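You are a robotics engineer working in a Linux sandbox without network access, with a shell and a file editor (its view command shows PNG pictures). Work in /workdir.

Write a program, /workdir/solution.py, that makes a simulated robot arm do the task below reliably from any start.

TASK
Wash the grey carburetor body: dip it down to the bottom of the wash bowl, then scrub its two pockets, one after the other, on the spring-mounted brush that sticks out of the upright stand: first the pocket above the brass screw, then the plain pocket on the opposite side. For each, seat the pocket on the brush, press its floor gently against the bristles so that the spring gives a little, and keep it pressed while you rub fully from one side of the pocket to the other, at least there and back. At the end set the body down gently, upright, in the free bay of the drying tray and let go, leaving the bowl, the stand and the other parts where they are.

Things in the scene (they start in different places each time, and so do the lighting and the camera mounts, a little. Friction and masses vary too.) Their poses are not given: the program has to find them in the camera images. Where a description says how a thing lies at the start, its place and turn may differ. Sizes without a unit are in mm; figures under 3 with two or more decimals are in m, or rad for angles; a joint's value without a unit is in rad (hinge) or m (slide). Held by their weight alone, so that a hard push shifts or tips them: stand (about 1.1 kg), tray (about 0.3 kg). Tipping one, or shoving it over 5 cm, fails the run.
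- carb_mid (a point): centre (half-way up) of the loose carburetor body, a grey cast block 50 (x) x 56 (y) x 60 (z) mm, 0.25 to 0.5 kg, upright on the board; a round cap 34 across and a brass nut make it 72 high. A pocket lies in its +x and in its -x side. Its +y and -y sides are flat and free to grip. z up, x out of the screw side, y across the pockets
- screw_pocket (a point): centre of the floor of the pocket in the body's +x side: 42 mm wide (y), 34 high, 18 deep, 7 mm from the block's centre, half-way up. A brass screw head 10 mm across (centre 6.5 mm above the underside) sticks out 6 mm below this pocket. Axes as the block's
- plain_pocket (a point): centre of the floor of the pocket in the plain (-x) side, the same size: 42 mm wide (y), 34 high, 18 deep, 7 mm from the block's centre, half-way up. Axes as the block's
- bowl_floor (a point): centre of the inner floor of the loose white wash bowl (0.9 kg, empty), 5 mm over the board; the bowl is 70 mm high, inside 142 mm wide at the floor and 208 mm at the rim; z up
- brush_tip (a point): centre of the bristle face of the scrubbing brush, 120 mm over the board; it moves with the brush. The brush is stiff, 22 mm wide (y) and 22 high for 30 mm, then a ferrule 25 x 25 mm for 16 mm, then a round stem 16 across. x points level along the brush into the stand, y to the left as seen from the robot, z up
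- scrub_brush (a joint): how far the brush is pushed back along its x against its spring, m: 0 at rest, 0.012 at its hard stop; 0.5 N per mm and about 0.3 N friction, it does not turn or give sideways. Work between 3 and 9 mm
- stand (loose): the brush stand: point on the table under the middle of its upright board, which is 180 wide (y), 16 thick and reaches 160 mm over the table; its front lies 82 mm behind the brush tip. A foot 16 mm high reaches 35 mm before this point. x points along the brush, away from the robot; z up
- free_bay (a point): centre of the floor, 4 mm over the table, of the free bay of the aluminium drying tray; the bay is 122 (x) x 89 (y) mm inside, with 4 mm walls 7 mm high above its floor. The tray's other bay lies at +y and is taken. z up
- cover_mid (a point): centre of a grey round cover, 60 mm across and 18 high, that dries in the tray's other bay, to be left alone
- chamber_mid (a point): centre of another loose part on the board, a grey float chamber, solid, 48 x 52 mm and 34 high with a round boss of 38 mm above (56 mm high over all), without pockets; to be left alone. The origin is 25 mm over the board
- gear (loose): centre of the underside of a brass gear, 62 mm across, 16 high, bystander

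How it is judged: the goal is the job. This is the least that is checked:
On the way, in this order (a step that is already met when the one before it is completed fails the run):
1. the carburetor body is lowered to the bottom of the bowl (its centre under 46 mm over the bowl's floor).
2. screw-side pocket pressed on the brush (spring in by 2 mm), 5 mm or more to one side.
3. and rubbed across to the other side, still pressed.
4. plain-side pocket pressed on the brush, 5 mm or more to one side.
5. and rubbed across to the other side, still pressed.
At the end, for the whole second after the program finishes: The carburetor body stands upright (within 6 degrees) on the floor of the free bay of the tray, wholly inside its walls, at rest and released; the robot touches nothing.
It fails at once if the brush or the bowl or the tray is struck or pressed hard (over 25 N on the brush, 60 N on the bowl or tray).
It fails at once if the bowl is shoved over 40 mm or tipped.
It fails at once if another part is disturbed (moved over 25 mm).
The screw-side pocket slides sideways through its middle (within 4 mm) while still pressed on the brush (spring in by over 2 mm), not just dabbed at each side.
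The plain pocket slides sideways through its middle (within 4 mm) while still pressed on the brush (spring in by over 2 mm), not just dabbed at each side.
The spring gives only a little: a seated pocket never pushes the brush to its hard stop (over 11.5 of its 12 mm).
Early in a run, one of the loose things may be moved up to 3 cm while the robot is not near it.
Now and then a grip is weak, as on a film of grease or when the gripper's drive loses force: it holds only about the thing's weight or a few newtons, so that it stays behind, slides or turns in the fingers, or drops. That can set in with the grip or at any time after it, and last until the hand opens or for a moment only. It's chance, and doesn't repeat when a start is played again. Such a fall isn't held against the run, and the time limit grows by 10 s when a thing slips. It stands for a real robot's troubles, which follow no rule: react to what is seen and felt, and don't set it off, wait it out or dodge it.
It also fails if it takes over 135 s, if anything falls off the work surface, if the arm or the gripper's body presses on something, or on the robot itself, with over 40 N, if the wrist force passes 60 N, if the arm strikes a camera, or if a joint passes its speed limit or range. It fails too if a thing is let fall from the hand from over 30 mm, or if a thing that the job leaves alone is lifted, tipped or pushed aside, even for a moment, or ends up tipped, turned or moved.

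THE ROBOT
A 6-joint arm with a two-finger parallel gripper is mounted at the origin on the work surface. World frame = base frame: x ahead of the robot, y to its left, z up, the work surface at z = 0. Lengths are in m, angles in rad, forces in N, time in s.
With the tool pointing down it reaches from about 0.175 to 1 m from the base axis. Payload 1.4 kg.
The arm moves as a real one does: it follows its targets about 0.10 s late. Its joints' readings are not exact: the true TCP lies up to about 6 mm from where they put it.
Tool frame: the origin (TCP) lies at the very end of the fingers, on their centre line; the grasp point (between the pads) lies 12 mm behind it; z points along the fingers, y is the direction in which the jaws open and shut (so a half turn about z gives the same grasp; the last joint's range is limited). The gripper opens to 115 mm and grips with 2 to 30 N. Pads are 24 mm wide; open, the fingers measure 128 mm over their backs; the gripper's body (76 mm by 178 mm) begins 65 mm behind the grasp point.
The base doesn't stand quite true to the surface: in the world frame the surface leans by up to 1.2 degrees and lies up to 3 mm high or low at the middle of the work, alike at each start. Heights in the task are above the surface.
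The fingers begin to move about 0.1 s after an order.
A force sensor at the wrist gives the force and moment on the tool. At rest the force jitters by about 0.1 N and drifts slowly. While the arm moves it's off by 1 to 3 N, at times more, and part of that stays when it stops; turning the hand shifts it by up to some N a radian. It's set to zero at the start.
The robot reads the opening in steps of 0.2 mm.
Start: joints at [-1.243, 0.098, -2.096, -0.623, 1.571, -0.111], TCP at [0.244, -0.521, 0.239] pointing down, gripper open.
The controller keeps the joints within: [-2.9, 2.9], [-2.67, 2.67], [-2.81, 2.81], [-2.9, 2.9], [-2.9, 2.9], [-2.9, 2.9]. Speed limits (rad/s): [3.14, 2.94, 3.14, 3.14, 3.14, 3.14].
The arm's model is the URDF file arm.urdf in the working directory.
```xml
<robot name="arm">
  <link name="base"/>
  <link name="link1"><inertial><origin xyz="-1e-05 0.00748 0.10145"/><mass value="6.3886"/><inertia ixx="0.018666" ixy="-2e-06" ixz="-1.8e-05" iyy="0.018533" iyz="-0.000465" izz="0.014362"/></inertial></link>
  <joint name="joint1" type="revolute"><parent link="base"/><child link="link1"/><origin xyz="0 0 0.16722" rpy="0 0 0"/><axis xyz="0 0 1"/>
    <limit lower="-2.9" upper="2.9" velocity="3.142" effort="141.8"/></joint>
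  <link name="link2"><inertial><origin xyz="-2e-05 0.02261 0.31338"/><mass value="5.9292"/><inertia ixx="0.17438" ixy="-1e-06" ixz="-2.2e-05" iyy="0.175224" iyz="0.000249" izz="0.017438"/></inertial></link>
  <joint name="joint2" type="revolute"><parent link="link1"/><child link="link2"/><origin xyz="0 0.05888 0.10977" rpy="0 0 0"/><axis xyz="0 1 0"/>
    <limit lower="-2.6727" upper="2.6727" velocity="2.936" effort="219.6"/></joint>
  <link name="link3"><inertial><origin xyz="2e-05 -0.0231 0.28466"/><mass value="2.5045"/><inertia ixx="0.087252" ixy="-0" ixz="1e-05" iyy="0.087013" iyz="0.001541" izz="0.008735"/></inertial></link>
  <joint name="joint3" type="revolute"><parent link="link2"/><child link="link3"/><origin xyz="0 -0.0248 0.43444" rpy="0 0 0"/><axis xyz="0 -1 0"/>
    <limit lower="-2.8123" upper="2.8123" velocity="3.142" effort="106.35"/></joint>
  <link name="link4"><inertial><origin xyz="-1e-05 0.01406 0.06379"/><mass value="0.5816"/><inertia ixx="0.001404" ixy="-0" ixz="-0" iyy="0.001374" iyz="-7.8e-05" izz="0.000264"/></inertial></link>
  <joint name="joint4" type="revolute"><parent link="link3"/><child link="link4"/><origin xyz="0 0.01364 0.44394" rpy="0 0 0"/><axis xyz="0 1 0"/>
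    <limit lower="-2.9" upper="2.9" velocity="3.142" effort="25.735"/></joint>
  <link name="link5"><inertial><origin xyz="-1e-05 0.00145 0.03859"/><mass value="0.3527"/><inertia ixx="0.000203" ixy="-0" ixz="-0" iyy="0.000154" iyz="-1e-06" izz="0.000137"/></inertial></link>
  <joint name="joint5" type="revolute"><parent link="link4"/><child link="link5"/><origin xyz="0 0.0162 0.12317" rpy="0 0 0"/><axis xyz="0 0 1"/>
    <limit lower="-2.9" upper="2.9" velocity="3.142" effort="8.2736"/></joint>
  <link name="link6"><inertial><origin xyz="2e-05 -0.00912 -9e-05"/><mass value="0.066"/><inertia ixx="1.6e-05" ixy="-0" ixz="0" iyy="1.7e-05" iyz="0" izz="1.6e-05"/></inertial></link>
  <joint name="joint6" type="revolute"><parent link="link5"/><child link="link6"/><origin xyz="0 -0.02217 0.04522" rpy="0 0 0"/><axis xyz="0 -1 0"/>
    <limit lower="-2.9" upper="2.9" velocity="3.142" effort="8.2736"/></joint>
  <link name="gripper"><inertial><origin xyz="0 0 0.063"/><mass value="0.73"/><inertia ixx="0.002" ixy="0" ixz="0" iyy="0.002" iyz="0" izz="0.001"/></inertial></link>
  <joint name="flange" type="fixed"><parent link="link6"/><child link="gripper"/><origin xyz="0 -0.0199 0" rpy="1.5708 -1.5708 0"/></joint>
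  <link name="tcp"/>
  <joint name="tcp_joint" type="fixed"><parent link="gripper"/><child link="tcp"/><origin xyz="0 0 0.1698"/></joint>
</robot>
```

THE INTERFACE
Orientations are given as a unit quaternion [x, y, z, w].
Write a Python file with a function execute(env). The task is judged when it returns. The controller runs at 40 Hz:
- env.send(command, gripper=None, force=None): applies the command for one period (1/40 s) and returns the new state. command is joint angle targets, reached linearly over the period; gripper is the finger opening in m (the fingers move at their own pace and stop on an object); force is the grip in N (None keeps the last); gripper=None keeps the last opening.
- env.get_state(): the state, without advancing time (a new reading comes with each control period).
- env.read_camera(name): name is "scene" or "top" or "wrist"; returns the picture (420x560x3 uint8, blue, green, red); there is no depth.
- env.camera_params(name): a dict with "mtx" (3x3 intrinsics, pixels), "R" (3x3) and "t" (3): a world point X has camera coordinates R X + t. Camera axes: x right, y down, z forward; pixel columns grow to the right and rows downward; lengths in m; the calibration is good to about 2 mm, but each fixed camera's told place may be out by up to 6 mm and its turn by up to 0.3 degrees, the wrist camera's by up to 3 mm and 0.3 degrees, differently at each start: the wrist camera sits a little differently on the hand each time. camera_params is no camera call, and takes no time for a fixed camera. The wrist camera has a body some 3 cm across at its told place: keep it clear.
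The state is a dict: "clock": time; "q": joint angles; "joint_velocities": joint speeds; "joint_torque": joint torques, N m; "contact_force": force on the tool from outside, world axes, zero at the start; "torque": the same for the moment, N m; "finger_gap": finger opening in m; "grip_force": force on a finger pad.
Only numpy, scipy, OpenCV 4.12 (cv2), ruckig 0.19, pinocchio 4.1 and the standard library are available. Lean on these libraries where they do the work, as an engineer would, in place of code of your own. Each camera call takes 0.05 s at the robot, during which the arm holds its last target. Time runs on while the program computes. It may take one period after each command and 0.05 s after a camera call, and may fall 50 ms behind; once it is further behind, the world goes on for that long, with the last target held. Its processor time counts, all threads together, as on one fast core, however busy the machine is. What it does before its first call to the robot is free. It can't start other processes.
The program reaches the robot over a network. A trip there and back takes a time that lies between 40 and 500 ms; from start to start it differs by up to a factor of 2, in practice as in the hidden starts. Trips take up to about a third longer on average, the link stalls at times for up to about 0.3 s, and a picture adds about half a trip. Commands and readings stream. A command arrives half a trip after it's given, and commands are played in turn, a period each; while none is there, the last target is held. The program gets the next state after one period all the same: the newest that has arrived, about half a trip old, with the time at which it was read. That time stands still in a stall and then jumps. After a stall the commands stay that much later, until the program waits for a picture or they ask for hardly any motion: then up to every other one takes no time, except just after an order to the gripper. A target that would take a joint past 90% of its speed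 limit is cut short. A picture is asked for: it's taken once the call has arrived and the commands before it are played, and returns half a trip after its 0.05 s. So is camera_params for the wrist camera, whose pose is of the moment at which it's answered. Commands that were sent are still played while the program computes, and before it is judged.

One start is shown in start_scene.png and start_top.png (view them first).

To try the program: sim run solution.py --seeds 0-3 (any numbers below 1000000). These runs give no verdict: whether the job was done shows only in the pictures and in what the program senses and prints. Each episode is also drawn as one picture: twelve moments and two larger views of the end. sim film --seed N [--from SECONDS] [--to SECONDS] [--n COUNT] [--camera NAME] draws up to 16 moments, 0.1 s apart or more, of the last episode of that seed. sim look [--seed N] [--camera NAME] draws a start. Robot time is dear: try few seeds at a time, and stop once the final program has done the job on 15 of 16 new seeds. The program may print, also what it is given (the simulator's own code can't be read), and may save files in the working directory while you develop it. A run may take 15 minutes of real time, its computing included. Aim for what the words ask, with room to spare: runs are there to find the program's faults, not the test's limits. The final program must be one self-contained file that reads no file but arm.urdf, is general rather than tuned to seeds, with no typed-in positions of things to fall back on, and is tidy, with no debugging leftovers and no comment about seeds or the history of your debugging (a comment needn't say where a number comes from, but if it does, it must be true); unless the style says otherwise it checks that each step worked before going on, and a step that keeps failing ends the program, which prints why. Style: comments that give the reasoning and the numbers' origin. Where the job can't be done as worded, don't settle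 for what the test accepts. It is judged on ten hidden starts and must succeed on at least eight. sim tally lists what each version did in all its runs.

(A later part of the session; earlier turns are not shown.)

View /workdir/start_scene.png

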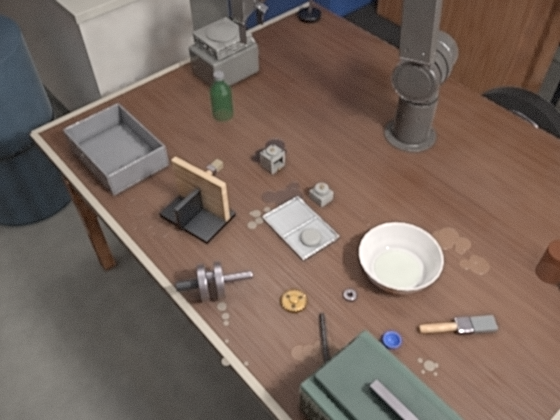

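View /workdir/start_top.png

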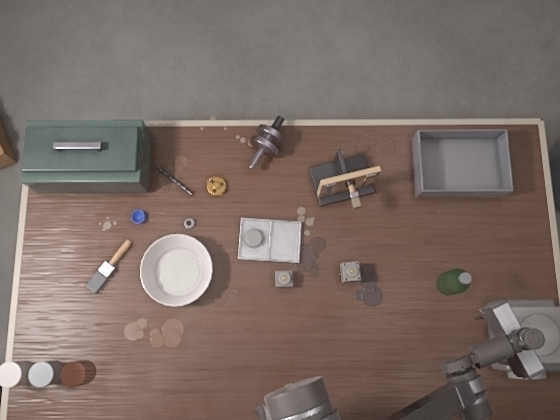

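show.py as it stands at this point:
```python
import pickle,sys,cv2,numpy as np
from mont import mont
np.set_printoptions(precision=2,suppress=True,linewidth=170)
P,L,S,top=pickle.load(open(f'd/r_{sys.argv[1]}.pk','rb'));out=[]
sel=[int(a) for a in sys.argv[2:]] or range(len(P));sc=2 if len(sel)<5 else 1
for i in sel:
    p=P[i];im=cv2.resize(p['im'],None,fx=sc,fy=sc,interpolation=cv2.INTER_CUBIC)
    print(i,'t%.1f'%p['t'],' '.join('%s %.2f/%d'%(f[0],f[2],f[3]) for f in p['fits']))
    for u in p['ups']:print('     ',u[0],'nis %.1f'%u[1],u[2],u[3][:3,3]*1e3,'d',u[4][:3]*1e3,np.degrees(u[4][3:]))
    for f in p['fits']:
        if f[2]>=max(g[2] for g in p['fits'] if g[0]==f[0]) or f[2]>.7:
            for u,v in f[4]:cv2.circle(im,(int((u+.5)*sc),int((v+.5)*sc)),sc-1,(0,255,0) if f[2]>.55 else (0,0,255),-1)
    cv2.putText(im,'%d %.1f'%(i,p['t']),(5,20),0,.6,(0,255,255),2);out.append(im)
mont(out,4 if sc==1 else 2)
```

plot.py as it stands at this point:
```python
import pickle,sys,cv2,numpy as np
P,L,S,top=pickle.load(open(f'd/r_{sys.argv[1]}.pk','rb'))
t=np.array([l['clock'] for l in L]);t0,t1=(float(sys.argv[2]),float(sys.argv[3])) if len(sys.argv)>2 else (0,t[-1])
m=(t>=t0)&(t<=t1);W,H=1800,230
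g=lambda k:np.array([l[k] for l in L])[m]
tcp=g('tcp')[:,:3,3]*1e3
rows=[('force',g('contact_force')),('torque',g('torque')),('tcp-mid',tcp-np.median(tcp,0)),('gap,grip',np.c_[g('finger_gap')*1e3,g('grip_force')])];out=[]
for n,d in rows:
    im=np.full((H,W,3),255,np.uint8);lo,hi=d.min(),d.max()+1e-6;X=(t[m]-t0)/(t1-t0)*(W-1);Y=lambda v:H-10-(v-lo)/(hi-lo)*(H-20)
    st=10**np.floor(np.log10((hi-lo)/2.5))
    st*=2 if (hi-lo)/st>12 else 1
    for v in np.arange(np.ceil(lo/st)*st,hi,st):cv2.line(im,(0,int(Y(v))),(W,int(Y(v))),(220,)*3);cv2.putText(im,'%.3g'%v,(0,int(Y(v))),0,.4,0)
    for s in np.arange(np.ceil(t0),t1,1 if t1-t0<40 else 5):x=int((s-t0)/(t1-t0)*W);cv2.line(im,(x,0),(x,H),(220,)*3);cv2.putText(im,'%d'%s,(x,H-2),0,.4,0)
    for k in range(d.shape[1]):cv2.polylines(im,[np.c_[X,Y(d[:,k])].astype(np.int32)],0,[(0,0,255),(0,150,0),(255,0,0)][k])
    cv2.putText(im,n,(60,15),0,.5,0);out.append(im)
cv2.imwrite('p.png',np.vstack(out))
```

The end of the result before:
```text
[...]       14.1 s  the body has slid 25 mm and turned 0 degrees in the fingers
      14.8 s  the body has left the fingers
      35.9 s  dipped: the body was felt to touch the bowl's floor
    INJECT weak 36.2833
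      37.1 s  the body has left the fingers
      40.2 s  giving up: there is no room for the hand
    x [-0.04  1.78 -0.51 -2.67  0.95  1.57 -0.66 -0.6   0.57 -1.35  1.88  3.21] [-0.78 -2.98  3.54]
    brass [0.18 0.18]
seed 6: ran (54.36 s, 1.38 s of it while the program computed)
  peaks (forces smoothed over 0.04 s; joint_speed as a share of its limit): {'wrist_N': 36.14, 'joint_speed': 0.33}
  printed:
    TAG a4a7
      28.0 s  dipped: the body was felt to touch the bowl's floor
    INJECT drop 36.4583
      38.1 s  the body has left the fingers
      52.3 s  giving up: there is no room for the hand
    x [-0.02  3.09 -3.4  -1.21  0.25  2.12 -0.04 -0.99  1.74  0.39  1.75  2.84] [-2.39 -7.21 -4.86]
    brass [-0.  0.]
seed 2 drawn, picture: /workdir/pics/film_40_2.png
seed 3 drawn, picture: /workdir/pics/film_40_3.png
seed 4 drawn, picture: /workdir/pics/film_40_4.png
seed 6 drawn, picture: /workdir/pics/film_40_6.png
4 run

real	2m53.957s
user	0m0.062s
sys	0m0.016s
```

```bash
cd /workdir; python3 show.py 2fdd 9 10 11 12 | cut -c1-330; cp m.png m0.png; python3 - <<'E'
import pickle
for t in ('2fdd','a4a7','d77f','b1d1'):
    print(t,[(i,round(p['t'],1)) for i,p in enumerate(pickle.load(open(f'/workdir/d/r_{t}.pk','rb'))[0])])
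E
python3 show.py d77f | cut -c1-330 | tail -32; cp m.png m1.png; python3 plot.py d77f 10 40; python3 show.py a4a7 | cut -c1-330 | tail -12
```

View /workdir/m0.png

View /workdir/m1.png

View /workdir/m.png

View /workdir/p.png

```text
9 t34.5 body 0.39/134 body 0.48/122 body 0.45/122 body 0.22/174 body 0.19/134 body 0.24/133 body 0.25/157 body 0.36/123 body 0.51/122 body 0.16/135 body 0.22/113 body 0.31/87 body 0.39/134 body 0.48/122 body 0.52/121 body 0.32/134 body 0.33/103 body 0.39/75
10 t36.6 body 0.38/86 body 0.40/72 body 0.35/60 body 0.29/112 body 0.42/108 body 0.47/76 body 0.39/174 body 0.39/160 body 0.36/157 body 0.33/134 body 0.49/144 body 0.49/118 body 0.55/174 body 0.33/160 body 0.48/130 body 0.30/174 body 0.57/122 body 0.33/159
      body nis 0.2 True [648.75 -23.86  27.86] d [-0.08  0.16  0.75] [ 0.38 -0.33  0.11]
11 t39.0 
12 t40.8 body 0.24/147
2fdd [(0, 3.8), (1, 5.8), (2, 8.3), (3, 10.3), (4, 12.6), (5, 16.0), (6, 20.1), (7, 22.7), (8, 28.3), (9, 34.5), (10, 36.6), (11, 39.0), (12, 40.8), (13, 43.4), (14, 45.6), (15, 47.6), (16, 50.4), (17, 52.6), (18, 54.4), (19, 57.0), (20, 59.3), (21, 61.2), (22, 64.0), (23, 66.3), (24, 68.2), (25, 71.0)]
a4a7 [(0, 4.8), (1, 7.1), (2, 9.4), (3, 11.9), (4, 15.8), (5, 19.4), (6, 22.3), (7, 28.0), (8, 32.4), (9, 35.2), (10, 39.8), (11, 43.2), (12, 45.7), (13, 52.3)]
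d77f [(0, 4.6), (1, 6.5), (2, 8.5), (3, 10.7), (4, 14.1), (5, 18.8), (6, 20.5), (7, 22.4), (8, 25.7), (9, 29.2), (10, 31.9), (11, 35.9), (12, 40.2)]
b1d1 [(0, 4.3), (1, 6.3), (2, 8.9), (3, 10.9), (4, 12.9), (5, 16.4), (6, 19.7), (7, 22.4), (8, 23.6), (9, 28.3), (10, 30.1), (11, 32.0), (12, 35.4), (13, 38.3), (14, 41.0), (15, 46.2), (16, 50.1), (17, 52.7), (18, 63.6), (19, 68.0), (20, 70.0), (21, 80.8), (22, 84.5), (23, 87.5), (24, 94.5)]
0 t4.6 body 1.00/111 body 0.46/157 chamber 0.64/91 chamber 0.60/99
      body nis 0.1 True [566.14  -2.22   0.02] d [-0.45 -0.08  0.02] [ 0. -0.  0.]
1 t6.5 body 0.43/134 body 0.51/157 chamber 0.96/91 chamber 0.53/90
      chamber nis 0.5 True [ 479.92 -144.87   -0.03] d [-0.14  0.25 -0.03] [-0.   -0.01  0.04]
2 t8.5 chamber 0.93/82 body 0.20/157 body 0.93/157 body 0.51/134
      chamber nis 1.3 True [ 481.41 -145.32   -0.02] d [ 1.49 -0.44  0.01] [-0.   0.   0.1]
      body nis 0.8 True [558.12  13.6    0.1 ] d [0.66 1.13 0.1 ] [ 0.01  0.   -0.06]
3 t10.7 body 0.77/157
      body nis 3.2 True [558.75  13.7    0.18] d [0.63 0.11 0.08] [ 0.   -0.    0.23]
4 t14.1 body 0.27/157 body 0.78/157
      held nis 0.9 True [ 0.03 -0.01 43.92] d [-0.09 -0.01  0.01] [-0.21 -0.01 -0.16]
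5 t18.8 body 1.00/108 body 0.60/92 body 0.49/67 body 0.18/134 body 0.20/127 body 0.15/75
      body nis 0.2 True [526.49  35.9    0.07] d [-0.13 -0.31  0.07] [ 0.   -0.   -0.01]
6 t20.5 chamber 0.80/91 body 0.85/157
      chamber nis 6.0 True [ 480.67 -144.93   -0.06] d [-0.89  0.16  0.01] [-0.    0.   -0.05]
      body nis 1.0 True [526.12  35.23   0.14] d [ 0.19 -0.22  0.09] [-0.    0.01 -0.03]
7 t22.4 body 0.80/157
      body nis 1.6 True [526.09  35.29   0.23] d [-0.03  0.06  0.09] [-0.    0.01  0.13]
8 t25.7 body 0.77/157
      held nis 0.2 True [-0.35 -0.04 19.82] d [-0.02 -0.04 -0.01] [-0.06 -0.   -0.11]
9 t29.2 bowl 1.00/46 body 0.80/151
      bowl nis 0.1 True [455.68 430.77  -0.03] d [ 0.06 -0.01 -0.03] [-0. -0. -0.]
      held nis 0.2 True [-0.66 -0.09 19.6 ] d [ 0.01 -0.04 -0.01] [ 0.11  0.   -0.08]
10 t31.9 body 0.75/153
      held nis 0.5 True [-0.73 -0.18 19.74] d [ 0.04 -0.08 -0.01] [0.14 0.01 0.06]
11 t35.9 body 0.78/157
      held nis 0.1 True [-0.65 -0.22 19.82] d [ 0.02 -0.04 -0.01] [0.06 0.01 0.01]
12 t40.2 body 0.16/134 body 0.29/133 body 0.37/105 body 0.20/157 body 0.26/145 body 0.24/123 body 0.41/108 body 0.80/92 body 0.67/67 body 0.21/158 body 0.28/128 body 0.24/127
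      body nis 0.1 True [461.63 414.52  29.9 ] d [0.18 0.07 0.92] [ 0.08 -0.6   0.  ]
7 t28.0 body 0.89/151
      held nis 0.0 True [-0.16  0.05 19.25] d [ 0.    0.01 -0.  ] [-0.01  0.   -0.03]
8 t32.4 stand 0.71/141 body 0.93/151
      stand nis 1.1 True [ 630.31 -172.52    0.19] d [-0.9   0.44  0.19] [-0.  0.  0.]
      held nis 0.1 True [ 0.72  0.07 18.69] d [ 0.    0.02 -0.01] [-0.08  0.   -0.04]
9 t35.2 body 0.88/150
      held nis 0.1 True [ 0.57  0.11 18.93] d [ 0.    0.04 -0.  ] [-0.01  0.   -0.05]
10 t39.8 body 0.26/125 body 0.38/104
11 t43.2 body 0.26/125 body 0.00/0
12 t45.7 body 0.21/125 body 0.00/0
13 t52.3 body 0.32/174 body 0.33/144 body 0.42/154 body 0.44/174 body 0.33/156 body 0.40/154 body 0.59/174 body 0.78/158 body 0.66/157 body 0.44/174 body 0.33/156 body 0.39/154 body 0.59/174 body 0.78/158 body 0.66/157 body 0.44/174 body 0.33/156 body 0.40/154
      body nis 0.0 True [ 529.22 -190.55   27.55] d [-0.02 -0.01  0.16] [ 0.04 -0.05  0.01]
```

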